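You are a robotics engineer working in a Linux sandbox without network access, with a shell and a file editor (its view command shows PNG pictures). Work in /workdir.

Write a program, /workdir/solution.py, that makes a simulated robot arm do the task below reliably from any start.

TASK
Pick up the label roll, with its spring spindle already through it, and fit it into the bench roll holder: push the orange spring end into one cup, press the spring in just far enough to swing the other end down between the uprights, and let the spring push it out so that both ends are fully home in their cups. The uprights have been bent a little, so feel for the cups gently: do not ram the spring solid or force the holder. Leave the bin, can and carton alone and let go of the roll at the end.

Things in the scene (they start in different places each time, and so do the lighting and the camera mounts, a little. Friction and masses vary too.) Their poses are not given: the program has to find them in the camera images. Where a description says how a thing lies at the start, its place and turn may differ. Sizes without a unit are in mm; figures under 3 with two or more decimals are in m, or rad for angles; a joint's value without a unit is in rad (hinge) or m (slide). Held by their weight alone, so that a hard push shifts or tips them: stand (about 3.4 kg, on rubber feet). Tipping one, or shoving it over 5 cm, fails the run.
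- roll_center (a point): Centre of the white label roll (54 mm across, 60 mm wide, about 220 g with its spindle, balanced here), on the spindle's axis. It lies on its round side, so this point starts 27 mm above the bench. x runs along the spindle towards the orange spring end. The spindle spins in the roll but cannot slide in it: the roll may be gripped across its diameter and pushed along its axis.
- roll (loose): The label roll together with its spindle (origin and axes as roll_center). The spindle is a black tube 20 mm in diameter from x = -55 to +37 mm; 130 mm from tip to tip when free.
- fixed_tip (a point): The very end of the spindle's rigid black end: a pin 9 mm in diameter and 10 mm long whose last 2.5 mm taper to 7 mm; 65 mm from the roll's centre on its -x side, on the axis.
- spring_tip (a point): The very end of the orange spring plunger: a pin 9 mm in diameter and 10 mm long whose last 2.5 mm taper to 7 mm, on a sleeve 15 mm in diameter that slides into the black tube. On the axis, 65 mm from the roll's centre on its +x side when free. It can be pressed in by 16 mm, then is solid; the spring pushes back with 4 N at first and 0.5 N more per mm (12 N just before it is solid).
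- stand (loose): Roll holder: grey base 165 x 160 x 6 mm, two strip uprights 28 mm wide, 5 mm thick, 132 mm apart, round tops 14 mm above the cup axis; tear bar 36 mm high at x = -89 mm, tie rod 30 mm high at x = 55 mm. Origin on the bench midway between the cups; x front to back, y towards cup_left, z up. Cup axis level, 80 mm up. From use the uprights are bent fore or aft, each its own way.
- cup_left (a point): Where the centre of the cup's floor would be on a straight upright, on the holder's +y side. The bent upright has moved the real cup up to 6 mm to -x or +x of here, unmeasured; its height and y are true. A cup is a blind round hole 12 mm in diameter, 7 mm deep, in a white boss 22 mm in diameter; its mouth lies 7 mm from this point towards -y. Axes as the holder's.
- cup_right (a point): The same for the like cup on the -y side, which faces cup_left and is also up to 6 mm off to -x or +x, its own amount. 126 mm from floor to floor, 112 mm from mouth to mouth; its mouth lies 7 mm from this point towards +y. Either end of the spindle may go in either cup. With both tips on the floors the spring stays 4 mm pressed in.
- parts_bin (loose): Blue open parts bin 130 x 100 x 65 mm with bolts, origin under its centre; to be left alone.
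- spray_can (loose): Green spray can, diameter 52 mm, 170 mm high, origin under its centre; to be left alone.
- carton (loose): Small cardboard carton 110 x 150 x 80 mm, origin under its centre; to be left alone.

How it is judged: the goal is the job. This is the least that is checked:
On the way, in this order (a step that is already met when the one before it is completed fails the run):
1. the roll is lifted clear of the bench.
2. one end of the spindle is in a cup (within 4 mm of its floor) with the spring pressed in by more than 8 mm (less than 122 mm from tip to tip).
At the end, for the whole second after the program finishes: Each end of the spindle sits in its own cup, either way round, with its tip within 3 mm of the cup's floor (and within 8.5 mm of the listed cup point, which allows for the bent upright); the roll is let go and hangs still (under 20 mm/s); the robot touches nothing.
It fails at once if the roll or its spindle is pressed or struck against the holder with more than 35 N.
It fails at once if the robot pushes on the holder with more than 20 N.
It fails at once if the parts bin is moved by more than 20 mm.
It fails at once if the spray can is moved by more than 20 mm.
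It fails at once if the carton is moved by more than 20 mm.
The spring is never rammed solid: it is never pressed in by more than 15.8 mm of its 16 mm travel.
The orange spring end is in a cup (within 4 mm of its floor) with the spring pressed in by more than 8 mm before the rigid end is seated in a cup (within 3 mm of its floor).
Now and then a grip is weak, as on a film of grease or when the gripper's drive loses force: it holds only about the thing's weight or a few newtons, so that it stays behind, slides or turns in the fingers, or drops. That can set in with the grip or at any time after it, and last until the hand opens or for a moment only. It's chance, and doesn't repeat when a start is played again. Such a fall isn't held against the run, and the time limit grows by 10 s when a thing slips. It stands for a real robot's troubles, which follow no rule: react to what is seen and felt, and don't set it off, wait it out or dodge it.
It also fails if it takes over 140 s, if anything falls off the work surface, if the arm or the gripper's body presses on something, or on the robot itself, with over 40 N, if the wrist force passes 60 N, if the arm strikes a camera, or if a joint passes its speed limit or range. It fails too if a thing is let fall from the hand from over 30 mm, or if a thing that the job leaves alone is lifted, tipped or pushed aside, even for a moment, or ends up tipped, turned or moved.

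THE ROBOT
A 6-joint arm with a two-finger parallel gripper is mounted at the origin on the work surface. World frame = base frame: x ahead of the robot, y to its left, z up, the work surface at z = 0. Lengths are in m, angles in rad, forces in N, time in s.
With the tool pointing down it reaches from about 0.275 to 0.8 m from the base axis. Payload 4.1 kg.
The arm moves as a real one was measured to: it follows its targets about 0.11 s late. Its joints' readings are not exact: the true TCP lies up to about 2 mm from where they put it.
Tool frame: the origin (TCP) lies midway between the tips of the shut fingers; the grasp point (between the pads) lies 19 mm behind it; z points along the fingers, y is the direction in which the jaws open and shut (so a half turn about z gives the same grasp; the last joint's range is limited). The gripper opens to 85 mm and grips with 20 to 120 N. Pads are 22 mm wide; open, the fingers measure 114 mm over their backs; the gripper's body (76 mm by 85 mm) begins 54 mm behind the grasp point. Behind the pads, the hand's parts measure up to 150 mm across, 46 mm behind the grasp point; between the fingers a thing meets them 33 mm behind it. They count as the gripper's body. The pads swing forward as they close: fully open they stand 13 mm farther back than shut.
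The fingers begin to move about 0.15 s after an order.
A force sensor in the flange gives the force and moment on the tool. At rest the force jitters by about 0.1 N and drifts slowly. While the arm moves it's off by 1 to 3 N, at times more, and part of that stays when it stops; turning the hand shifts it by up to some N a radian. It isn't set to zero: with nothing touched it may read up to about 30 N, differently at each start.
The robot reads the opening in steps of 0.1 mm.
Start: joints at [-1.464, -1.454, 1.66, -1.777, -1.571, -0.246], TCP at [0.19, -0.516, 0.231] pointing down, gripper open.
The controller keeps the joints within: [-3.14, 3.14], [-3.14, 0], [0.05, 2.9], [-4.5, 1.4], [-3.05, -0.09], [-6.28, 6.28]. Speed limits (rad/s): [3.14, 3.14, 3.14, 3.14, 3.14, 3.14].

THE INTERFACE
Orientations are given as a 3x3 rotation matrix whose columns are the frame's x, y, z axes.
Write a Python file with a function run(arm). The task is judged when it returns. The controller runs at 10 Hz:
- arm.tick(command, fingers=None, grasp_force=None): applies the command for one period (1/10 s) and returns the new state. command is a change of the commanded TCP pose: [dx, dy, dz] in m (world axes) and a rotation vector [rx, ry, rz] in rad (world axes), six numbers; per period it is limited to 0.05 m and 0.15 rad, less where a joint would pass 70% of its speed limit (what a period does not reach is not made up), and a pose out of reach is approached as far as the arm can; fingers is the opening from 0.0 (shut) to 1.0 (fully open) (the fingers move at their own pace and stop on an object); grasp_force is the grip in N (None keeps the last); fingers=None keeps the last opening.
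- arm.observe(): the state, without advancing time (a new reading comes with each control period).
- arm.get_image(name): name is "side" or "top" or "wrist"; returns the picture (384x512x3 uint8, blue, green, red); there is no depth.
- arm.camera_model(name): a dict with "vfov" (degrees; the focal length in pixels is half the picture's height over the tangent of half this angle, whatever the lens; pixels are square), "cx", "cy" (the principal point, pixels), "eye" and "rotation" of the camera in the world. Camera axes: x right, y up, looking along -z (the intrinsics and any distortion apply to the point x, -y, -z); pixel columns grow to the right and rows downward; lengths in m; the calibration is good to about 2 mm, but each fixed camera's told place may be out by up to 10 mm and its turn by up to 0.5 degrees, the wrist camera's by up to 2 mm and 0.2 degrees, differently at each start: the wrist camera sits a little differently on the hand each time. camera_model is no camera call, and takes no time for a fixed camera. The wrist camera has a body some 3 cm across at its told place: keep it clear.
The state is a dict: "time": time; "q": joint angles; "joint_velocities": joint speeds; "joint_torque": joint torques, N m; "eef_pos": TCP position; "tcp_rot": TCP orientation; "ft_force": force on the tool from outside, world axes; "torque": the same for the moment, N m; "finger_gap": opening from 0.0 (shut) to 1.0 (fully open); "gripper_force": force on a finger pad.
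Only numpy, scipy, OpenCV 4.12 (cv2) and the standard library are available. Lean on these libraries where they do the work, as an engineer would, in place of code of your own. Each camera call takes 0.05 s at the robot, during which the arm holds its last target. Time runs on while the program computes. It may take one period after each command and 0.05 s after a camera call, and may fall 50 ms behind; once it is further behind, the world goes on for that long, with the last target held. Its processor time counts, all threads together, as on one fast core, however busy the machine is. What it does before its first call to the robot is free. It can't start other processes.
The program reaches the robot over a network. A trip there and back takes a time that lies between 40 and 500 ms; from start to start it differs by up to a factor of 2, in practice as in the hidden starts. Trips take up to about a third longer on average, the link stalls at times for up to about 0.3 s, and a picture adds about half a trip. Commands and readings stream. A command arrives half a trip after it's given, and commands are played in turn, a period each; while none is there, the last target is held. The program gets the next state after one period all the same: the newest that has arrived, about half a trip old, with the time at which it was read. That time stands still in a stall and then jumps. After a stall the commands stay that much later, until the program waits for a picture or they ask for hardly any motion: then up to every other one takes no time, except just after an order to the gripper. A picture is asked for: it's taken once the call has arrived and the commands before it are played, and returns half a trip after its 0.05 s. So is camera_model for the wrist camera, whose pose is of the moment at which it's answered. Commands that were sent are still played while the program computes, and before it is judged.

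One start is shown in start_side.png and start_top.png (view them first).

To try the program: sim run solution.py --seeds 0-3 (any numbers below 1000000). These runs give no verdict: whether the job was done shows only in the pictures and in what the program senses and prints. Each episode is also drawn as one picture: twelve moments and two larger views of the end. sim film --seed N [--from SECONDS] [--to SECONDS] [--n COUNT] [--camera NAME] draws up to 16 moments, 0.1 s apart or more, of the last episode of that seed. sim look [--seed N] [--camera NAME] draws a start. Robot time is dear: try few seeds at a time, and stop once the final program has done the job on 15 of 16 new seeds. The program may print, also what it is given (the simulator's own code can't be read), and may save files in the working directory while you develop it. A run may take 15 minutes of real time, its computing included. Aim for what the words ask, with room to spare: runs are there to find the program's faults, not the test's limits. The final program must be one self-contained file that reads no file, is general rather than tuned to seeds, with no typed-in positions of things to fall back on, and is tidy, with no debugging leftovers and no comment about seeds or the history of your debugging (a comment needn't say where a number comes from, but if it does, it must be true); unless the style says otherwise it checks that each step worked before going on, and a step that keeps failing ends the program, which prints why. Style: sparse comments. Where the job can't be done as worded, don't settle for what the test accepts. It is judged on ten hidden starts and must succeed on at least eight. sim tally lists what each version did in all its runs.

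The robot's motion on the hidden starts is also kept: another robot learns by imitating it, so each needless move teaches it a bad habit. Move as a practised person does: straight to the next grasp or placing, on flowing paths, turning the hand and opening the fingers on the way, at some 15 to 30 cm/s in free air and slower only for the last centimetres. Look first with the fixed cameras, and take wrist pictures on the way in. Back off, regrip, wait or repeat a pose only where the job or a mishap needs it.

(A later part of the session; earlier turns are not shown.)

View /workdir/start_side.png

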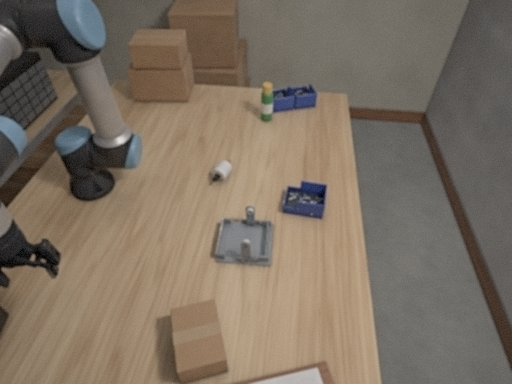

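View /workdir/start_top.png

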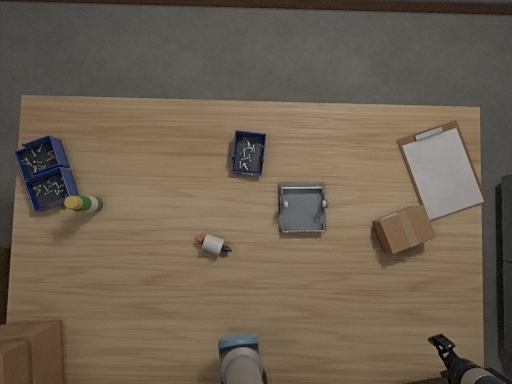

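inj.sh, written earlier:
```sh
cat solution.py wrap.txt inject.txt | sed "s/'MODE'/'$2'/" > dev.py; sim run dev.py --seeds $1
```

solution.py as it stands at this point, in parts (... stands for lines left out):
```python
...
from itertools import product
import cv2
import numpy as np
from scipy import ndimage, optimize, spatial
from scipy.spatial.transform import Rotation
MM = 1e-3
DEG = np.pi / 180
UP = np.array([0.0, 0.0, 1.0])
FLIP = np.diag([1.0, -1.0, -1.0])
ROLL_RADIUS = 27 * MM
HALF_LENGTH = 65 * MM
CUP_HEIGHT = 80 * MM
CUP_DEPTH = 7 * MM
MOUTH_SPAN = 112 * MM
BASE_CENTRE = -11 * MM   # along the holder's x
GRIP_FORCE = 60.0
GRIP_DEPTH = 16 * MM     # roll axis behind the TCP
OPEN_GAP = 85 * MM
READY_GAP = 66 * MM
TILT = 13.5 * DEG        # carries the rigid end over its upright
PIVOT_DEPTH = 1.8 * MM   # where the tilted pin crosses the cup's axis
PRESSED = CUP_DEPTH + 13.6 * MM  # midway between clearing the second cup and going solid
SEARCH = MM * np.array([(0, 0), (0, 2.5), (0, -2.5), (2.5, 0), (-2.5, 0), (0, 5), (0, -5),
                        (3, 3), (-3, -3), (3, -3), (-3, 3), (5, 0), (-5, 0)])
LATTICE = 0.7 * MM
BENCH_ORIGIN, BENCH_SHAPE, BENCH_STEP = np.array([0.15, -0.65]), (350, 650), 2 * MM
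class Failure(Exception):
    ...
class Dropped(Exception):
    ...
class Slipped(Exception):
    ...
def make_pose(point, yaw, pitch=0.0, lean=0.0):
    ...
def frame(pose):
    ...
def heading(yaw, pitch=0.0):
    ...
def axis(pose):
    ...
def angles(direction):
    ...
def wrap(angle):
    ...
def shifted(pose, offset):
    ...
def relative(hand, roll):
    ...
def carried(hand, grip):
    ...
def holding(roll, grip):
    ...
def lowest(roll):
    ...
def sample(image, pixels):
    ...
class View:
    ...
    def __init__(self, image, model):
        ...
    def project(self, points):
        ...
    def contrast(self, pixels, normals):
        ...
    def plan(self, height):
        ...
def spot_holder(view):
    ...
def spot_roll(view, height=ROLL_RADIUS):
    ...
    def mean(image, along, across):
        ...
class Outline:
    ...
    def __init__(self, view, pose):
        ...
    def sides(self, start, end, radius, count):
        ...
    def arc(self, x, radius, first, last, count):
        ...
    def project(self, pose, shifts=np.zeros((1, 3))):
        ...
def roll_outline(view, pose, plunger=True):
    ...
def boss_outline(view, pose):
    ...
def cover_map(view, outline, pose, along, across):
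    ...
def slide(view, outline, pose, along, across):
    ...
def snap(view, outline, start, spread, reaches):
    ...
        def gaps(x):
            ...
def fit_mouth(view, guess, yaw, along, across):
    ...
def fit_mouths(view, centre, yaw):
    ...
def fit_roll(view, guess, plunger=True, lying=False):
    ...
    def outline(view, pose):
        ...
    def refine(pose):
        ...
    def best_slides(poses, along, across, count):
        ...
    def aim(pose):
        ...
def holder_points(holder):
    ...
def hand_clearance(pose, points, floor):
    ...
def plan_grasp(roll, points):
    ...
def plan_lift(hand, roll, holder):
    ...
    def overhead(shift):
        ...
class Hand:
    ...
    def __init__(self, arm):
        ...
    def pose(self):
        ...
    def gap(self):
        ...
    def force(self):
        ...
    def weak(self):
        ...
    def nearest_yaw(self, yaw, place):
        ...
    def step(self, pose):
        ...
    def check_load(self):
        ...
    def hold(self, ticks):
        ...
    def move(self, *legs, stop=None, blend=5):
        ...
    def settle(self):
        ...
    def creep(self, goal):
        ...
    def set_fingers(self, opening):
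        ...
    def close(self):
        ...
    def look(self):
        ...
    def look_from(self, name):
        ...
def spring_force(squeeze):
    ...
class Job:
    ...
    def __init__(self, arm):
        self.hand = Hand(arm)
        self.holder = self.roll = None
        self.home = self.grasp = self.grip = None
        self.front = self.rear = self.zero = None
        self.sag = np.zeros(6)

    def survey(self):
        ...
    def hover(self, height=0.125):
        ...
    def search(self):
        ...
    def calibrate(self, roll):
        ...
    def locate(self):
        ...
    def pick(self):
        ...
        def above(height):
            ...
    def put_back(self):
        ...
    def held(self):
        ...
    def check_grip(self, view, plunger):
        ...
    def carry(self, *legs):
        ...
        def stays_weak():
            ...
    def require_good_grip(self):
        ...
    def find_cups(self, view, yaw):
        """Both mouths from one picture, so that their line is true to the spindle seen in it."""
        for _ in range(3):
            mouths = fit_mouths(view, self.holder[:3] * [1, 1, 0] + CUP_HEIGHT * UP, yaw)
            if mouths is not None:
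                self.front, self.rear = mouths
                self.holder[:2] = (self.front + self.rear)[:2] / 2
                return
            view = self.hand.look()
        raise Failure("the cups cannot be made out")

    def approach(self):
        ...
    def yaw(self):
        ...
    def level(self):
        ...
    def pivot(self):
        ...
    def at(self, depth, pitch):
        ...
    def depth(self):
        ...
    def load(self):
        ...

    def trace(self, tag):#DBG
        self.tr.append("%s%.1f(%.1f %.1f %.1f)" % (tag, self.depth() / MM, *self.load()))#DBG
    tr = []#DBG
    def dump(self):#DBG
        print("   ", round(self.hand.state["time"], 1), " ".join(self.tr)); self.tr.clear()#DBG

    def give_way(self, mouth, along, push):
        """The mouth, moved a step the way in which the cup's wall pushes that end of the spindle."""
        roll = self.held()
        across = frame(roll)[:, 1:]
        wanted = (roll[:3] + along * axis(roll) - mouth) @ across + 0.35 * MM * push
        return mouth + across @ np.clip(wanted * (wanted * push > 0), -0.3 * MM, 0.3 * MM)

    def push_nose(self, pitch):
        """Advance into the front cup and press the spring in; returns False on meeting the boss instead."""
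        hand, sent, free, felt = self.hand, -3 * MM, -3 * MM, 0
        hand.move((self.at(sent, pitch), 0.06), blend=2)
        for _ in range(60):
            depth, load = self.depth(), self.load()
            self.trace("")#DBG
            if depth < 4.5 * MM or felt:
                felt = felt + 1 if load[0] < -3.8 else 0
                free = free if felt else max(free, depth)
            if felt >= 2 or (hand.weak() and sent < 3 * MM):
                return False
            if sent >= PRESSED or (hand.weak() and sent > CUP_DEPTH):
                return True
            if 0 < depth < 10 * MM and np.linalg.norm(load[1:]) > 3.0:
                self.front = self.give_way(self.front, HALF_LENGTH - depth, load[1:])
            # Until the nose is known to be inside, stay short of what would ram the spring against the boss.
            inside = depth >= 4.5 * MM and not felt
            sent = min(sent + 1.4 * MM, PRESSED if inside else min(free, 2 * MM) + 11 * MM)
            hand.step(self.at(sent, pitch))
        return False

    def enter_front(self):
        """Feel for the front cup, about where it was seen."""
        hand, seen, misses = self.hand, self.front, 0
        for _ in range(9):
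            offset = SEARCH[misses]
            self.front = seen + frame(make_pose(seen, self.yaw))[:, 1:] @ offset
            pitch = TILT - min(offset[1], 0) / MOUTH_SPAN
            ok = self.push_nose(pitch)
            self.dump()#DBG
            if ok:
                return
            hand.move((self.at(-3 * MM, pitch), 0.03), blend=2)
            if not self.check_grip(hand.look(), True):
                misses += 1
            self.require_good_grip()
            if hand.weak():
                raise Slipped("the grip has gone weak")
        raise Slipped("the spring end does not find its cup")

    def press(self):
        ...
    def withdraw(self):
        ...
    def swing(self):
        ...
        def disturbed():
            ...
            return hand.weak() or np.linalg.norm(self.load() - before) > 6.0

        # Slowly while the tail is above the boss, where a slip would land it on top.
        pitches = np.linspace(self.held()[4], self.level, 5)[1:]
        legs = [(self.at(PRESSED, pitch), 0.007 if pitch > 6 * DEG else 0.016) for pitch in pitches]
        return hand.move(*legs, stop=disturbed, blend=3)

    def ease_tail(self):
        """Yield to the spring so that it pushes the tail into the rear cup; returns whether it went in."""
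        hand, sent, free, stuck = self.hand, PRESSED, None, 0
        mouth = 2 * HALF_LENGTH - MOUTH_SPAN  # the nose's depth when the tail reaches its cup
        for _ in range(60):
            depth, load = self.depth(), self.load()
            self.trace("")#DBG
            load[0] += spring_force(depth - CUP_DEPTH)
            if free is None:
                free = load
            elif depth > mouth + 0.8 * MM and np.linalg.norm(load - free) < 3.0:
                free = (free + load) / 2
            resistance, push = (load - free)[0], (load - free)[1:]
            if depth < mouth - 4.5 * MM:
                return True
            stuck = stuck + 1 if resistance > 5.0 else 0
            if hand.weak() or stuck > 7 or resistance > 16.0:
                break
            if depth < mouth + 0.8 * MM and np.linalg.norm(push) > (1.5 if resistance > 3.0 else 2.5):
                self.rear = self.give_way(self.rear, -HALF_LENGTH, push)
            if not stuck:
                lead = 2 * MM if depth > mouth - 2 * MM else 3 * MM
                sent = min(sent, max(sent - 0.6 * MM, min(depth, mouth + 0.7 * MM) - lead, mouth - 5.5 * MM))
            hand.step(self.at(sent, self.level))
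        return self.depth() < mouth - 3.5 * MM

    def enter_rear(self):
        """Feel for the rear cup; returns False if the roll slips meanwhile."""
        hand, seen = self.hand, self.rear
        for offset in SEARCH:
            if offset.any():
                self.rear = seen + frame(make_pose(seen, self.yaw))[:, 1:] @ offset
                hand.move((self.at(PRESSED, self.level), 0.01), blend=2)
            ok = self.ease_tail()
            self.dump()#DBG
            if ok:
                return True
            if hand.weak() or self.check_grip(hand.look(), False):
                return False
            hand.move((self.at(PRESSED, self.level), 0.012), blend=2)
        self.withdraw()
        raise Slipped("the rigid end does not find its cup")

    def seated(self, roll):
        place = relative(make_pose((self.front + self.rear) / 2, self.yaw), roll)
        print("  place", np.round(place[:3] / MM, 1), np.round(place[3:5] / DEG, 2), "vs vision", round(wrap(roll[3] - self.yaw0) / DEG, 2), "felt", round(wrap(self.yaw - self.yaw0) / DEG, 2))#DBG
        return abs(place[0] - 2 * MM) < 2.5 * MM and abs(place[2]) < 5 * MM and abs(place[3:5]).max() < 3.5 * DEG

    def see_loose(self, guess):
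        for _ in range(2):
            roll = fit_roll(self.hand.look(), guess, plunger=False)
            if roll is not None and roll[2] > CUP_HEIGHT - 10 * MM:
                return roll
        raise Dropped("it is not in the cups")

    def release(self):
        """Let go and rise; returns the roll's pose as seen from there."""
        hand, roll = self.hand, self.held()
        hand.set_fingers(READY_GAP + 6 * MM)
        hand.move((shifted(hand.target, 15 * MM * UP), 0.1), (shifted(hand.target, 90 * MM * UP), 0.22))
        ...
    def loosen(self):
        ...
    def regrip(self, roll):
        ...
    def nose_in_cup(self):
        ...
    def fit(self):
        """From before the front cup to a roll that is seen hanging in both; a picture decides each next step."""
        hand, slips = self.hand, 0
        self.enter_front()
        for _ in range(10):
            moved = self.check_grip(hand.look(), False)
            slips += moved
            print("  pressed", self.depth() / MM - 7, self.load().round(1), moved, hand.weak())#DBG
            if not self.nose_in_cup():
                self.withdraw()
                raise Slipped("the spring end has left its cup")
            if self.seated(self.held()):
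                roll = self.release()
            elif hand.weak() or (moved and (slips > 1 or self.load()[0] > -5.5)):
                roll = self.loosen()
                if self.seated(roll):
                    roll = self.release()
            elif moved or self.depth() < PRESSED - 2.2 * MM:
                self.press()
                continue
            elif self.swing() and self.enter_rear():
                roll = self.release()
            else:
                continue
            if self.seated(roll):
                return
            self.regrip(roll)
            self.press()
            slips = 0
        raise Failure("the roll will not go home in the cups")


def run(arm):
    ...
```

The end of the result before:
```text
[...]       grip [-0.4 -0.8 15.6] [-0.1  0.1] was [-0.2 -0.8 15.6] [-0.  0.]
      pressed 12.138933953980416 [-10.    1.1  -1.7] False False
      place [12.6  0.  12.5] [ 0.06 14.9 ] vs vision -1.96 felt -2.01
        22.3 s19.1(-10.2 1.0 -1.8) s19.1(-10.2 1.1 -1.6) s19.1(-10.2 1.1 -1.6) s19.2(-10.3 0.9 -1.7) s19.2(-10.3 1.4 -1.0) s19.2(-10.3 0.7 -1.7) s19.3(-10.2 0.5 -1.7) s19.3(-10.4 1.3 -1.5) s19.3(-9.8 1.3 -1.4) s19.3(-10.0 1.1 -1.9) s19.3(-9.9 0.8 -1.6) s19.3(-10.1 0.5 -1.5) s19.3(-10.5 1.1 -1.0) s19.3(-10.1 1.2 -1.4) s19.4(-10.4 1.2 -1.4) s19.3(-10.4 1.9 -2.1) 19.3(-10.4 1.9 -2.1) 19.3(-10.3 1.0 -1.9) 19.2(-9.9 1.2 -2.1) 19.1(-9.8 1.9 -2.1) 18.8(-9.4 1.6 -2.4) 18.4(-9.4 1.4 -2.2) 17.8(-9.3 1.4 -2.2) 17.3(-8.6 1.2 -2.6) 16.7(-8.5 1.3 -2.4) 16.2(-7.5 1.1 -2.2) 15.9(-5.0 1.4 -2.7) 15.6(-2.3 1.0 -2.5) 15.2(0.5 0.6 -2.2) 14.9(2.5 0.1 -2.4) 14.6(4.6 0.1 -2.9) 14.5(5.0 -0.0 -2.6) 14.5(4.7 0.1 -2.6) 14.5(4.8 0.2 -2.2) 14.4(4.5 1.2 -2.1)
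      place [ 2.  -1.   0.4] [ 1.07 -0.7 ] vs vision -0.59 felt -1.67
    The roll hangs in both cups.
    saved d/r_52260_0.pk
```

```bash
cd /workdir; python3 - <<'E'
s=open('solution.py').read()
def rep(a,b,n=1):
    global s
    assert s.count(a)==n,(a,s.count(a)); s=s.replace(a,b)
def between(a,b,new):
    global s
    i=s.index(a); j=s.index(b,i); s=s[:i]+new+s[j:]
between("    def give_way","    def enter_front",'''    def push_nose(self, pitch):
        """Advance into the front cup and press the spring in; returns False on meeting the boss instead."""
        hand, sent, free, felt = self.hand, -3 * MM, -3 * MM, 0
        hand.move((self.at(sent, pitch), 0.06), blend=2)
        for _ in range(60):
            depth = self.depth()
            self.trace("")#DBG
            if depth < 4.5 * MM or felt:
                felt = felt + 1 if self.load()[0] < -3.8 else 0
                free = free if felt else max(free, depth)
            if felt >= 2 or (hand.weak() and sent < 3 * MM):
                return False
            if sent >= PRESSED or (hand.weak() and sent > CUP_DEPTH):
                return True
            # Until the nose is known to be inside, stay short of what would ram the spring against the boss.
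            inside = depth >= 4.5 * MM and not felt
            sent = min(sent + 1.4 * MM, PRESSED if inside else min(free, 2 * MM) + 11 * MM)
            hand.step(self.at(sent, pitch))
        return False

''')
between("    def ease_tail","    def seated",'''    def ease_tail(self):
        """Yield to the spring so that it pushes the tail into the rear cup; returns whether it went in."""
        hand, sent, reached, bias, stuck = self.hand, PRESSED, PRESSED, None, 0
        mouth = 2 * HALF_LENGTH - MOUTH_SPAN  # the nose's depth when the tail reaches its cup
        for _ in range(60):
            depth = self.depth()
            self.trace("")#DBG
            excess = self.load()[0] + spring_force(depth - CUP_DEPTH)
            bias = excess if bias is None else bias
            if excess - bias < 3.0:
                reached, stuck = depth, 0
                if depth > mouth + 0.8 * MM:
                    bias = (bias + excess) / 2
            else:
                stuck += 1
            # A tail that rubs with its taper already inside is left to the spring.
            if reached < mouth - (1.5 if stuck >= 2 else 4.3) * MM:
                return True
            if hand.weak() or stuck > 7 or excess - bias > 14.0:
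                break
            if stuck < 2:
                lead = 2 * MM if depth > mouth - 2 * MM else 2.6 * MM
                sent = min(sent, max(sent - 0.6 * MM, min(depth, mouth + 0.7 * MM) - lead, mouth - 5.5 * MM))
            hand.step(self.at(sent, self.level))
        return False

    def enter_rear(self):
        """Feel for the rear cup, about where it was seen; returns False if the roll slips meanwhile."""
        hand = self.hand
        while True:
            ok = self.ease_tail()
            self.dump()#DBG
            if ok:
                return True
            if hand.weak():
                return False
            clear = self.at(PRESSED, self.level)
            hand.move((clear, 0.012), blend=2)
            if self.check_grip(hand.look(), False):
                return False
            if not self.try_next_rear():
                self.withdraw()
                raise Slipped("the rigid end does not find its cup")
            hand.move((self.at(PRESSED, self.level), 0.008), blend=2)

    def try_next_rear(self):
        """Move the rear cup's supposed place on to the next point of the search; False when none is left."""
        self.rear_misses += 1
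        if self.rear_misses >= len(SEARCH):
            return False
        change = SEARCH[self.rear_misses] - SEARCH[self.rear_misses - 1]
        self.rear = self.rear + frame(make_pose(self.rear, self.yaw))[:, 1:] @ change
        return True

''')
rep('''            clear = self.at(PRESSED, self.level)
            hand.move((clear, 0.012), blend=2)
''','''            hand.move((self.at(PRESSED, self.level), 0.012), blend=2)
''')
rep("        self.sag = np.zeros(6)\n","        self.sag = np.zeros(6)\n        self.rear_misses = 0\n")
rep("                self.front, self.rear = mouths\n","                self.front, self.rear = mouths\n                self.rear_misses = 0\n")
rep('''            elif self.swing() and self.enter_rear():
                roll = self.release()
''','''            elif self.swing() and self.enter_rear():
                roll = self.release()
                if not self.seated(roll):
                    self.try_next_rear()
''')
open('solution.py','w').write(s)
E
f(){ grep -v "drawn\|spot\|mouth\|^ *share\|wide\|1 run" | cut -c1-900; }
for a in "13 0,0,-2.2,0" "14 0,0,3.5,2.5"; do set -- $a; cat solution.py wrap.txt off.txt | sed "s/OFFS/$2/" > dev.py; sim run dev.py --seeds $1 | f; done; sh inj.sh 15 swing:0:53.9:999 | f;  sh inj.sh 16 swing:2:53.9:2 | f
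```

```text
seed 13: ran (21.32 s, 0.44 s of it while the program computed)
  peaks (forces smoothed over 0.04 s; joint_speed as a share of its limit): {'wrist_N': 12.03, 'joint_speed': 0.21}
  printed:
      roll True [666.7 135.9  27. ] -0.2 [ 0.01   0.012 -0.098 -0.093 -0.003  0.   ]
      grasp [ 0.  0. 16.] [0. 0.] 18.0 [ 0.096  0.275  0.027  1.914 -0.     0.   ]
      grip [ 0.1 -2.1 16.8] [ 0.3 -0. ] was [-0.   0.2 15.7] [-0. -0.]
      span 113.40406766148305 [ 3.2 -2.6  0. ]
      grip [ 0.  -2.1 16.7] [0.2 0. ] was [ 0.1 -2.1 15.7] [ 0.3 -0. ]
        13.9 -14.2(-0.1 -0.2 1.0) -11.6(-0.3 -0.1 -0.0) -8.6(-0.4 0.3 -0.1) -5.6(0.4 -0.2 0.4) -3.5(-0.2 -0.6 -0.5) -2.0(-0.4 -0.5 -0.2) -0.6(-0.1 -0.1 -0.2) 0.8(-0.7 -0.3 0.5) 2.2(-0.1 0.3 0.7) 3.6(-0.6 -0.3 0.7) 4.9(-0.9 0.1 -0.2) 6.4(-1.2 -0.2 -0.1) 7.4(-4.9 0.0 0.2) 8.7(-5.7 0.6 -0.2) 10.1(-6.2 0.5 -0.0) 11.4(-6.7 0.5 -0.0) 12.6(-7.0 0.4 0.1) 14.1(-8.0 0.9 0.1)
      grip [-0.1 -2.1 16.8] [ 0.1 -0. ] was [ 0.  -2.1 15.7] [ 0.2 -0. ]
      pressed 12.49891030294173 [-10.2   1.1  -0.5] False False
      place [12.5 -0.1 11.1] [-0.04 13.62] vs vision 1.07 felt 1.11
        17.4 s19.5(-10.4 1.2 -0.5) s19.5(-10.2 1.1 -0.6) s19.5(-10.3 1.2 -0.3) s19.5(-10.3 0.9 -0.4) s19.5(-10.4 1.1 -0.4) s19.6(-10.2 1.1 -0.1) s19.6(-10.7 1.2 -0.3) s19.6(-10.1 1.2 0.1) s19.6(-10.1 1.7 -0.3) s19.6(-11.0 1.2 -0.8) s19.6(-10.1 1.0 -0.9) s19.6(-10.7 0.8 -0.6) s19.6(-10.4 1.6 -0.9) s19.7(-10.5 0.9 -0.9) 19.7(-10.5 0.9 -0.9) 19.7(-11.1 1.0 -0.5) 19.6(-11.2 1.4 -2.3) 19.5(-11.2 1.2 -2.4) 19.4(-11.4 1.3 -2.1) 19.1(-10.4 1.0 -2.4) 18.6(-10.3 1.1 -2.2) 18.0(-9.9 0.6 -2.0) 17.6(-7.7 0.5 -2.2) 17.1(-6.0 0.2 -2.0) 16.4(-10.5 2.3 -1.8) 15.8(-9.3 2.8 -2.1) 15.4(-6.8 2.8 -1.5) 15.2(-4.7 2.9 -1.8) 14.9(-2.9 2.8 -1.3)
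      place [1.7 0.4 0.2] [-0.59 -0.28] vs vision 0.52 felt 1.11
      place [1.7 0.4 0.2] [-0.59 -0.28] vs vision 0.52 felt 1.11
    The roll hangs in both cups.
    saved d/r_54123_0.pk
seed 14: ran (55.19 s, 0.4 s of it while the program computed)
  peaks (forces smoothed over 0.04 s; joint_speed as a share of its limit): {'wrist_N': 16.63, 'joint_speed': 0.47}
  printed:
      roll True [435.9 280.9  27.7] 0.2 [ 0.015  0.009 -0.097 -0.058  0.003  0.   ]
      grasp [ 0.  0. 16.] [0. 0.] 18.0 [-0.066  0.468  0.027 -3.077 -0.     0.   ]
      grip [ 0.3 -1.6 14.7] [ 0.1 -0.1] was [ 0.2 -0.1 15.6] [ 0.  -0.1]
      span 112.93308766436002 [ 0.1 -4.2  0. ]
      grip [ 0.1 -1.6 14.8] [0.1 0.6] was [ 0.3 -1.6 15.6] [ 0.1 -0.1]
        13.9 -12.1(-0.3 0.4 -0.3) -9.4(-0.5 0.3 -0.1) -6.5(0.1 0.0 -0.5) -4.2(0.3 0.6 -0.0) -2.6(0.1 0.2 -0.2) -1.2(-0.4 0.2 -0.4) 0.2(-0.7 0.2 -0.0) 1.6(-1.1 -0.3 -0.4) 3.0(-0.8 0.0 -0.9) 4.4(-0.8 0.1 -0.7) 5.8(-2.0 0.2 0.0) 6.8(-5.1 -0.8 0.3) 8.1(-5.7 -0.9 -0.4) 9.5(-5.8 -0.7 0.3) 10.8(-6.2 -0.5 0.3) 12.1(-6.3 0.1 0.4) 13.6(-7.9 -0.4 -0.1) 14.8(-8.3 -0.3 0.2)
      grip [ 0.2 -1.5 14.9] [ 0.1 -0.2] was [ 0.1 -1.6 15.6] [ 0.1 -0.1]
      pressed 12.485983990536592 [-10.7   0.    0.1] False False
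      place [12.2  0.3  9.6] [ 0.04 13.61] vs vision -1.73 felt -1.78
        17.5 s19.5(-10.7 0.2 0.2) s19.5(-10.5 0.1 -0.0) s19.5(-10.6 0.2 0.1) s19.5(-10.9 0.3 0.4) s19.6(-10.2 0.0 0.7) s19.5(-10.3 -0.5 0.7) s19.5(-10.6 -0.0 0.7) s19.5(-10.0 -0.1 0.6) s19.4(-10.2 -0.3 1.1) s19.4(-9.9 -0.2 1.2) s19.4(-10.1 -0.5 1.0) s19.5(-10.2 -0.4 0.8) s19.5(-11.0 -0.2 0.6) 19.5(-11.0 -0.2 0.6) 19.5(-11.0 -0.1 0.6) 19.3(-10.4 -0.3 1.3) 19.2(-9.8 0.3 1.5) 19.0(-9.8 0.3 1.3) 18.5(-9.6 0.5 1.0) 18.0(-8.8 0.3 1.0) 17.5(-9.0 0.5 1.1) 17.0(-6.6 0.8 0.4) 16.7(-3.9 1.4 -0.3) 16.3(-0.3 1.9 -1.0) 16.1(2.1 2.8 -1.8) 15.8(4.3 3.2 -2.9) 15.4(5.3 2.2 -2.6) 15.2(5.4 2.3 -2.7) 15.2(5.3 2.4 -2.8) 15.1(5.3 2.1 -2.8)
      grip [ 0.2 -1.6 14.8] [ 0.3 -0.2] was [ 0.2 -1.6 15.6] [ 0.1 -0.1]
        20.2 19.4(-10.1 0.6 1.0) 19.3(-9.8 0.4 0.6) 19.3(-9.9 0.1 0.4) 19.4(-10.1 0.4 1.0) 19.2(-10.2 0.5 1.1) 18.6(-9.8 0.9 0.9) 18.0(-9.7 0.6 0.7) 17.4(-8.8 0.5 0.5) 17.0(-6.6 0.7 -0.1) 16.7(-3.0 1.6 -1.3) 16.5(0.1 2.2 -2.2) 16.2(3.1 2.8 -3.0) 16.0(6.5 3.8 -4.2)
      grip [ 0.1 -1.5 14.7] [ 0.2 -0.4] was [ 0.2 -1.6 15.6] [ 0.1 -0.1]
        23.2 19.4(-9.9 0.7 0.9) 19.4(-10.3 0.7 1.1) 19.4(-10.2 -0.0 0.8) 19.3(-10.0 0.1 1.1) 19.0(-9.9 0.1 1.6) 18.5(-9.4 0.5 1.8) 17.9(-9.3 0.2 1.2) 17.4(-9.0 0.6 1.3) 17.0(-7.0 1.0 0.6) 16.6(-5.3 1.3 0.7) 16.2(-3.4 1.3 0.2) 15.4(-9.0 -2.2 2.7) 14.6(-7.0 -2.7 2.3) 14.3(-3.8 -2.0 1.5) 14.2(-2.9 -1.7 1.1)
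      place [ 5.5 -0.2 -0.3] [0.51 0.09] vs vision -1.27 felt -1.78
      place [ 5.6 -1.3 -1.6] [1.78 0.09] vs vision -1.27 felt -3.04
      grip [-0.6 -1.5 15.2] [0.6 0.3] was [-0.6 -1.7 15.1] [ 0.6 -0.1]
      pressed 12.219116723978932 [-10.4   1.1  -0.6] False False
      place [10.7  0.2 -1.7] [0.07 0.14] vs vision -2.97 felt -3.04
        31.1 s19.2(-10.2 1.3 -0.5) s19.2(-10.3 1.2 -0.6) s19.2(-10.1 0.9 -0.5) 19.2(-10.1 0.9 -0.5) 19.2(-10.4 1.1 -0.7) 19.2(-10.7 0.6 -0.9) 19.2(-10.1 0.8 -0.7) 19.0(-10.0 0.9 -1.4) 18.4(-10.0 1.0 -0.9) 17.9(-9.6 1.0 -0.8) 17.3(-8.9 1.6 -0.6) 16.9(-5.6 2.3 -1.5) 16.7(-2.3 3.2 -2.8) 16.5(0.8 3.9 -3.7) 16.2(4.2 4.7 -4.1) 16.0(7.8 5.3 -5.6)
      grip [-0.7 -1.5 15.1] [0.5 0.2] was [-0.6 -1.7 15.1] [ 0.6 -0.1]
        34.1 19.2(-10.6 1.5 -0.9) 19.2(-10.1 0.9 -1.4) 19.3(-9.8 1.2 -1.1) 19.3(-10.2 0.9 -1.1) 19.0(-9.5 0.8 -1.2) 18.5(-9.6 0.8 -1.2) 18.0(-9.1 0.4 -1.4) 17.4(-9.0 0.7 -1.4) 17.0(-6.4 0.7 -1.8) 16.6(-3.6 1.4 -2.4) 16.2(-1.5 1.7 -3.3) 15.8(-0.3 1.0 -3.8) 14.6(-7.5 0.2 -3.3) 14.2(-3.3 0.9 -4.0) 14.1(-2.2 1.1 -4.6)
      place [ 5.9  0.  -0.4] [-0.02  0.49] vs vision -0.53 felt -0.51
      place [ 5.9 -1.1 -2.9] [1.25 0.49] vs vision -0.53 felt -1.78
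      grip [-0.6 -1.7 15.2] [ 0.6 -0.1] was [-0.6 -1.6 15.3] [ 0.6 -0.2]
      pressed 12.326189811074343 [-10.3  -0.1   0.7] False False
      place [10.9  0.2 -3.7] [0.06 0.58] vs vision -1.71 felt -1.78
        42.0 s19.3(-10.5 -0.2 0.8) s19.3(-10.6 0.1 0.9) s19.3(-10.5 -0.0 0.9) s19.3(-10.6 -0.0 0.5) 19.3(-10.6 -0.0 0.5) 19.2(-10.7 0.6 1.4) 19.3(-10.6 0.1 1.1) 19.5(-10.7 0.3 1.0) 19.2(-10.2 0.5 0.4) 18.6(-9.5 0.6 0.1) 18.1(-9.4 0.5 -0.1) 17.5(-9.5 0.6 0.0) 17.0(-7.4 0.8 0.2) 16.7(-4.1 1.7 -0.9) 16.4(-0.7 2.0 -1.6) 16.2(2.9 3.0 -3.1) 16.0(6.3 3.7 -4.1)
      grip [-0.6 -1.6 15.2] [ 0.5 -0.1] was [-0.6 -1.6 15.3] [ 0.6 -0.2]
        45.2 19.4(-9.8 0.5 0.1) 19.4(-10.3 -0.4 0.8) 19.3(-10.5 0.2 1.1) 19.3(-10.1 0.5 0.3) 18.9(-9.8 0.5 0.8) 18.5(-10.1 0.8 0.5) 18.0(-9.3 0.2 0.6) 17.4(-9.4 0.7 0.3) 17.0(-6.2 0.9 -0.0) 16.7(-3.7 1.3 -1.3) 16.4(-1.1 2.2 -1.9) 16.1(1.0 2.6 -2.4) 15.8(3.4 3.5 -3.2) 15.5(6.0 3.8 -3.8)
      grip [-0.6 -1.6 15.1] [ 0.6 -0.1] was [-0.6 -1.6 15.3] [ 0.6 -0.2]
        48.3 19.3(-10.5 -0.1 0.1) 19.3(-10.4 -0.2 0.2) 19.3(-9.6 0.9 0.5) 19.4(-9.6 1.0 0.6) 19.1(-9.9 1.1 0.7) 18.6(-9.3 0.8 0.8) 18.0(-9.3 1.4 0.5) 17.4(-8.8 1.2 0.8) 16.9(-7.0 1.6 0.3) 16.6(-4.1 2.3 -0.7) 16.4(-0.7 3.2 -1.7) 16.2(2.8 3.7 -3.6) 15.9(6.4 4.6 -4.5)
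      grip [-0.6 -1.6 15.3] [ 0.5 -0. ] was [-0.6 -1.6 15.3] [ 0.6 -0.2]
        51.5 19.4(-10.1 0.2 1.1) 19.4(-10.5 0.3 0.6) 19.4(-9.6 0.4 0.6) 19.3(-9.9 0.2 0.6) 19.0(-9.8 -0.1 1.0) 18.6(-9.5 -0.4 0.6) 18.0(-9.1 -0.4 0.2) 17.5(-8.8 -0.2 0.4) 16.9(-8.8 -0.1 0.0) 16.3(-8.0 -0.3 0.1) 15.8(-8.1 0.2 -0.0) 15.1(-7.7 -0.1 0.4) 14.6(-7.5 0.1 0.4) 14.1(-6.9 -0.2 0.3) 13.5(-6.5 0.3 0.2)
      place [2.2 0.4 0.3] [0.04 0.6 ] vs vision -0.22 felt -0.26
      place [2.2 0.4 0.3] [0.04 0.6 ] vs vision -0.22 felt -0.26
    The roll hangs in both cups.
    saved d/r_53680_0.pk
seed 15: ran (71.08 s, 6.88 s of it while the program computed)
  peaks (forces smoothed over 0.04 s; joint_speed as a share of its limit): {'wrist_N': 10.8, 'joint_speed': 0.4}
  printed:
      roll True [ 559.7 -295.7   28.2] 0.4 [ 0.017 -0.006 -0.097 -0.015  0.007  0.   ]
      grasp [ 0.  0. 16.] [0. 0.] 18.0 [ 0.305 -0.476  0.027  1.678 -0.     0.   ]
      grip [ 0.8  0.8 15.2] [-0.2  0.4] was [ 0.1  0.2 15.6] [ 0. -0.]
      span 112.04061966308085 [-0.1 -1.8  0. ]
      grip [ 0.8  0.7 15. ] [-0.1  0.5] was [ 0.8  0.8 15.6] [-0.2 -0. ]
        13.2 -12.9(0.0 -0.7 0.6) -9.9(0.1 -0.1 1.4) -6.6(-0.5 -0.1 0.0) -4.2(0.2 -0.4 -0.1) -2.5(-0.2 -0.4 -0.0) -1.1(-0.6 0.3 0.5) 0.3(-0.3 0.4 -0.1) 1.7(-0.7 -0.2 0.1) 3.1(-0.5 0.0 0.2) 4.5(-0.1 -0.1 0.2) 5.9(-1.2 -0.3 0.4) 7.3(-1.6 0.1 0.8) 8.6(-2.6 0.3 2.2) 10.0(-2.2 0.5 2.6) 11.4(-2.7 0.6 2.6) 12.8(-6.0 1.2 5.9) 14.1(-4.4 0.4 1.7) 15.4(-5.6 0.7 2.7)
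      grip [-5.5  1.2 11.4] [-0.6 -2.3] was [ 0.8  0.7 15.6] [-0.1 -0. ]
      pressed 6.72654891240688 [-7.9  1.4  3. ] True False
      place [5.4 0.5 8.3] [-0.51 11.33] vs vision -0.51 felt 0.0
      grip [-5.4  1.  11. ] [-0.3 -2. ] was [-5.5  1.2 11.4] [-0.6 -2.3]
      pressed 12.861442448179726 [-10.3   1.4  -1.5] False False
      place [12.1  0.1 10.5] [-1.000e-02  1.365e+01] vs vision -0.01 felt 0.0
      grip [-2.9 -0.  -1.2] [-1.  22.1] was [-5.4  1.2 11.4] [-0.6 -2.3]
      pressed 24.682869135892243 [-1.4  0.1  2. ] True True
    Laying the roll down: the spring end has left its cup.
      roll False [503.5 210.   27. ] 0.0 [ 0.072  0.053 -0.098  0.279 -0.     0.   ]
      roll False [503.8 289.4  27. ] 0.0 [-0.051 -0.034 -0.098  2.932  0.     0.   ]
      roll True [484.8 260.7  53.2] 34.9 [-0.014 -0.003 -0.072  0.173  0.609  0.   ]
      roll True [485.  261.   53.7] 35.1 [-0.014 -0.003 -0.071  0.171  0.612  0.   ]
      grasp [ 0.  0. 16.] [17.52882318  0.        ] 11.677790658317038 [-0.    -0.003  0.054  1.514  0.612  0.   ]
    Laying the roll down: it could only be gripped aslant.
      roll True [ 556.4 -303.5   27.2] 0.3 [ 0.01  -0.001 -0.098  0.005  0.005  0.   ]
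      roll True [ 556.4 -303.5   27.2] 0.0 [ 0.01  -0.001 -0.098  0.005  0.001  0.   ]
      grasp [ 0.  0. 16.] [0. 0.] 18.0 [ 0.303 -0.484  0.027  1.678 -0.     0.   ]
      grip [ 0.8  0.6 15.6] [0.2 0.7] was [ 0.1  0.2 15.6] [-0. -0.]
      span 112.21740390312863 [ 0. -0.  0.]
      grip [ 0.8  0.7 15.6] [0.  0.9] was [ 0.8  0.6 15.6] [ 0.2 -0. ]
        63.9 s19.9(-10.8 1.2 -1.5) s19.9(-10.9 1.3 -1.5) s19.9(-10.6 1.1 -1.4) s19.9(-10.4 1.4 -1.5) s20.7(-0.2 0.1 2.4) -12.6(-0.7 0.2 1.0) -9.6(-0.1 0.1 0.5) -6.5(-0.4 1.2 -0.1) -4.1(-1.0 0.7 -0.1) -2.5(-1.1 -0.0 -0.5) -1.1(-0.7 0.5 -0.1) 0.3(-0.3 0.2 0.1) 1.7(-0.3 0.6 0.1) 3.1(-0.2 0.4 0.2) 4.5(-0.2 0.3 -0.1) 5.9(-0.5 0.1 -0.4) 7.1(-4.6 0.4 -0.2) 8.4(-5.0 0.1 -0.1) 9.8(-5.7 0.1 0.2) 11.1(-6.9 0.8 0.3) 12.5(-7.0 0.4 0.5) 13.8(-8.2 1.2 1.1) 15.2(-9.0 1.1 1.0)
      grip [ 0.6  0.3 15. ] [0.4 0.3] was [ 0.8  0.7 15.6] [ 0. -0.]
      pressed 12.689019499990902 [-10.7   1.5   1. ] False False
      place [12.  -0.  10.7] [-0.   13.62] vs vision -0.0 felt 0.0
        67.4 s19.7(-10.7 1.6 1.3) s19.7(-10.7 1.5 1.4) s19.7(-10.4 1.5 1.4) s19.7(-10.8 1.6 1.4) s19.7(-11.1 1.2 1.1) s19.8(-11.3 1.3 0.6) s19.8(-11.8 1.6 1.1) s19.8(-10.8 1.1 0.2) s19.8(-10.6 1.7 0.7) s19.8(-10.5 2.0 0.8) s19.8(-10.8 1.2 0.7) s19.8(-10.3 0.9 0.6) s19.8(-11.0 2.0 -0.1) s19.8(-10.9 1.3 -0.1) 19.8(-10.9 1.3 -0.1) 19.8(-11.1 1.5 -0.0) 19.7(-10.8 1.3 -0.1) 19.6(-11.0 1.4 0.2) 19.3(-10.3 1.1 0.4) 18.8(-10.8 1.9 -0.1) 18.3(-10.0 1.2 -0.1) 17.7(-10.3 1.1 -0.2) 17.1(-9.6 1.1 -0.3) 16.5(-9.2 0.9 -0.4) 16.0(-8.2 0.7 -0.2) 15.4(-8.1 1.3 -0.3) 14.8(-8.4 1.2 -0.4) 14.2(-7.6 1.4 -0.4) 13.7(-7.6 1.2 -0.5)
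      place [1.8 0.1 0.7] [-0.45  1.06] vs vision -0.45 felt 0.0
      place [1.8 0.1 0.7] [-0.45  1.06] vs vision -0.45 felt 0.0
    The roll hangs in both cups.
    saved d/r_51585_0.pk
seed 16: ran (57.8 s, 2.78 s of it while the program computed)
  peaks (forces smoothed over 0.04 s; joint_speed as a share of its limit): {'wrist_N': 55.29, 'joint_speed': 0.51}
  printed:
      roll True [511.3 228.1  27.5] 0.5 [ 0.007 -0.008 -0.098 -0.033  0.008  0.   ]
      grasp [ 0.  0. 16.] [0. 0.] 18.0 [-0.     0.424  0.027 -2.948 -0.     0.   ]
      grip [ 1.1 -0.8 15.6] [ 0.2 -0.1] was [ 0.2  0.1 15.6] [-0. -0.]
      span 113.62179669172434 [ 3.5 -4.1  0. ]
      grip [ 1.1 -0.7 15.9] [0.1 0.4] was [ 1.1 -0.8 15.6] [ 0.2 -0. ]
        14.7 -14.3(0.6 -0.6 -0.1) -12.9(0.3 0.1 -0.7) -10.3(0.8 0.7 -0.3) -7.4(0.4 -0.1 -1.0) -4.7(0.5 0.5 -0.7) -3.1(0.5 0.9 -0.7) -1.7(0.3 0.4 -0.4) -0.3(0.5 0.2 -0.6) 1.2(0.1 -0.1 -1.0) 2.6(0.2 0.2 -0.5) 4.0(0.1 0.6 -1.0) 5.5(0.5 0.3 -0.6) 6.5(-4.5 0.2 -0.5) 7.8(-4.6 0.4 -0.7) 9.1(-5.4 -0.2 -0.6) 10.5(-6.2 -0.4 -0.4) 11.8(-6.0 0.2 0.0) 13.1(-7.2 -0.1 -0.3)
      grip [ 1.1 -0.6 16.3] [-0.   0.2] was [ 1.1 -0.7 15.6] [ 0.1 -0. ]
      pressed 12.69169446154487 [-10.2   0.9  -0.4] False False
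      place [12.8  0.1 10.8] [ 0.04 13.62] vs vision 0.04 felt 0.0
    Picking the roll up again: the fingers are empty.
      roll True [ 441.3 -187.3   46.1] 33.9 [ 0.002 -0.001 -0.079 -0.024  0.591  0.   ]
      roll True [ 441.3 -187.2   45.7] 33.6 [ 0.002 -0.001 -0.079 -0.025  0.587  0.   ]
      grasp [ 0.  0. 16.] [0. 0.] 8.293813228307025 [-0.     0.007  0.046 -1.672  0.587  0.   ]
    Laying the roll down: it could only be gripped aslant.
      roll True [534.  229.4  26.8] 0.6 [-0.002  0.    -0.098 -0.013  0.01   0.   ]
      roll True [534.  229.4  26.8] 0.6 [-0.003  0.    -0.098 -0.014  0.01   0.   ]
      grasp [ 0.  0. 16.] [0. 0.] 18.0 [ 0.026  0.433  0.027 -2.957 -0.     0.   ]
    Laying the roll down: the grip has gone weak.
    Picking the roll up again: the fingers are empty.
      roll True [533.5 230.4  27.5] 0.5 [ 0.022 -0.001 -0.098 -0.     0.009  0.   ]
      roll True [533.5 230.4  27.4] 0.4 [ 0.021 -0.001 -0.098  0.002  0.007  0.   ]
      grasp [ 0.  0. 16.] [0. 0.] 18.0 [ 0.025  0.434  0.027 -2.955 -0.     0.   ]
      grip [ 0.9 -1.  15.9] [0.2 0.2] was [ 0.2  0.1 15.6] [-0.  -0.1]
      span 113.44292258807869 [ 0.1 -0.2  0. ]
      grip [ 0.8 -0.9 16.1] [0.2 0.6] was [ 0.9 -1.  15.6] [ 0.2 -0.1]
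        49.7 s19.7(-10.3 1.1 -0.3) s19.7(-10.0 0.7 -0.3) s19.7(-10.3 1.0 -0.4) s19.7(-10.2 0.9 -0.4) s19.7(-10.2 1.1 -0.1) s19.7(-10.3 0.8 -0.3) s19.7(-10.1 1.1 -0.1) s20.0(-0.4 0.4 1.4) -14.4(-0.6 -0.1 0.0) -13.0(-0.5 -0.5 -0.7) -10.5(-0.5 -0.7 -0.2) -7.5(-0.3 0.1 -0.8) -5.0(-0.4 -0.7 0.1) -3.3(0.9 -0.3 -0.5) -1.8(-0.3 0.1 -0.3) -0.4(-0.2 -0.5 -0.2) 1.0(-0.1 -0.6 -0.2) 2.4(-0.3 -1.1 -0.6) 3.8(-0.2 -0.2 -0.4) 5.2(-0.5 -0.5 -0.4) 6.4(-4.7 -0.9 -0.6) 7.7(-5.0 -0.8 -0.2) 9.0(-5.0 -0.4 -0.3) 10.3(-6.3 -0.8 -0.3) 11.8(-7.0 -0.7 -0.4) 13.0(-7.7 -0.9 -0.1)
      grip [ 0.8 -0.9 16.2] [0.3 0.2] was [ 0.8 -0.9 15.6] [ 0.2 -0.1]
      pressed 12.66274826933915 [-10.1  -0.6  -0.1] False False
      place [12.6  0.1 10.8] [ 0.04 13.62] vs vision 0.04 felt 0.0
        53.6 s19.7(-10.4 -0.5 -0.3) s19.7(-10.4 -0.4 -0.4) s19.7(-10.1 -0.5 -0.1) s19.7(-10.3 -0.5 -0.2) s19.7(-10.4 -0.6 -0.1) s19.7(-10.7 -0.3 -0.0) s19.7(-10.3 -0.6 -0.0) s19.7(-10.8 -0.3 0.1) s19.7(-10.7 0.6 0.1) s19.6(-10.4 0.1 0.0) s19.6(-10.6 0.5 0.5) s19.6(-10.5 0.7 -0.1) s19.6(-10.8 0.2 0.5) s19.7(-10.1 0.4 0.3) 19.7(-10.1 0.4 0.3) 19.7(-10.5 0.2 0.6) 19.6(-10.3 -0.1 0.5) 19.6(-10.4 0.6 -0.5) 19.5(-10.4 0.7 1.0) 19.3(-10.3 0.4 0.9) 19.0(-9.9 0.7 1.0) 18.4(-9.8 0.4 0.9) 17.9(-8.8 0.2 1.0) 17.3(-8.4 0.3 1.0) 16.7(-8.5 0.5 0.5) 16.2(-8.0 0.3 0.7) 15.9(-8.0 0.3 0.6) 15.6(-8.3 0.4 1.0) 15.1(-7.6 0.2 0.6) 14.6(-7.5 0.3 0.9) 14.0(-7.0 0.3 0.6) 13.5(-7.2 0.1 0.4)
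      place [ 1.7  0.4 -0.3] [-0.15  0.13] vs vision -0.15 felt 0.0
      place [ 1.7  0.4 -0.3] [-0.15  0.13] vs vision -0.15 felt 0.0
    The roll hangs in both cups.
    saved d/r_51279_0.pk
```

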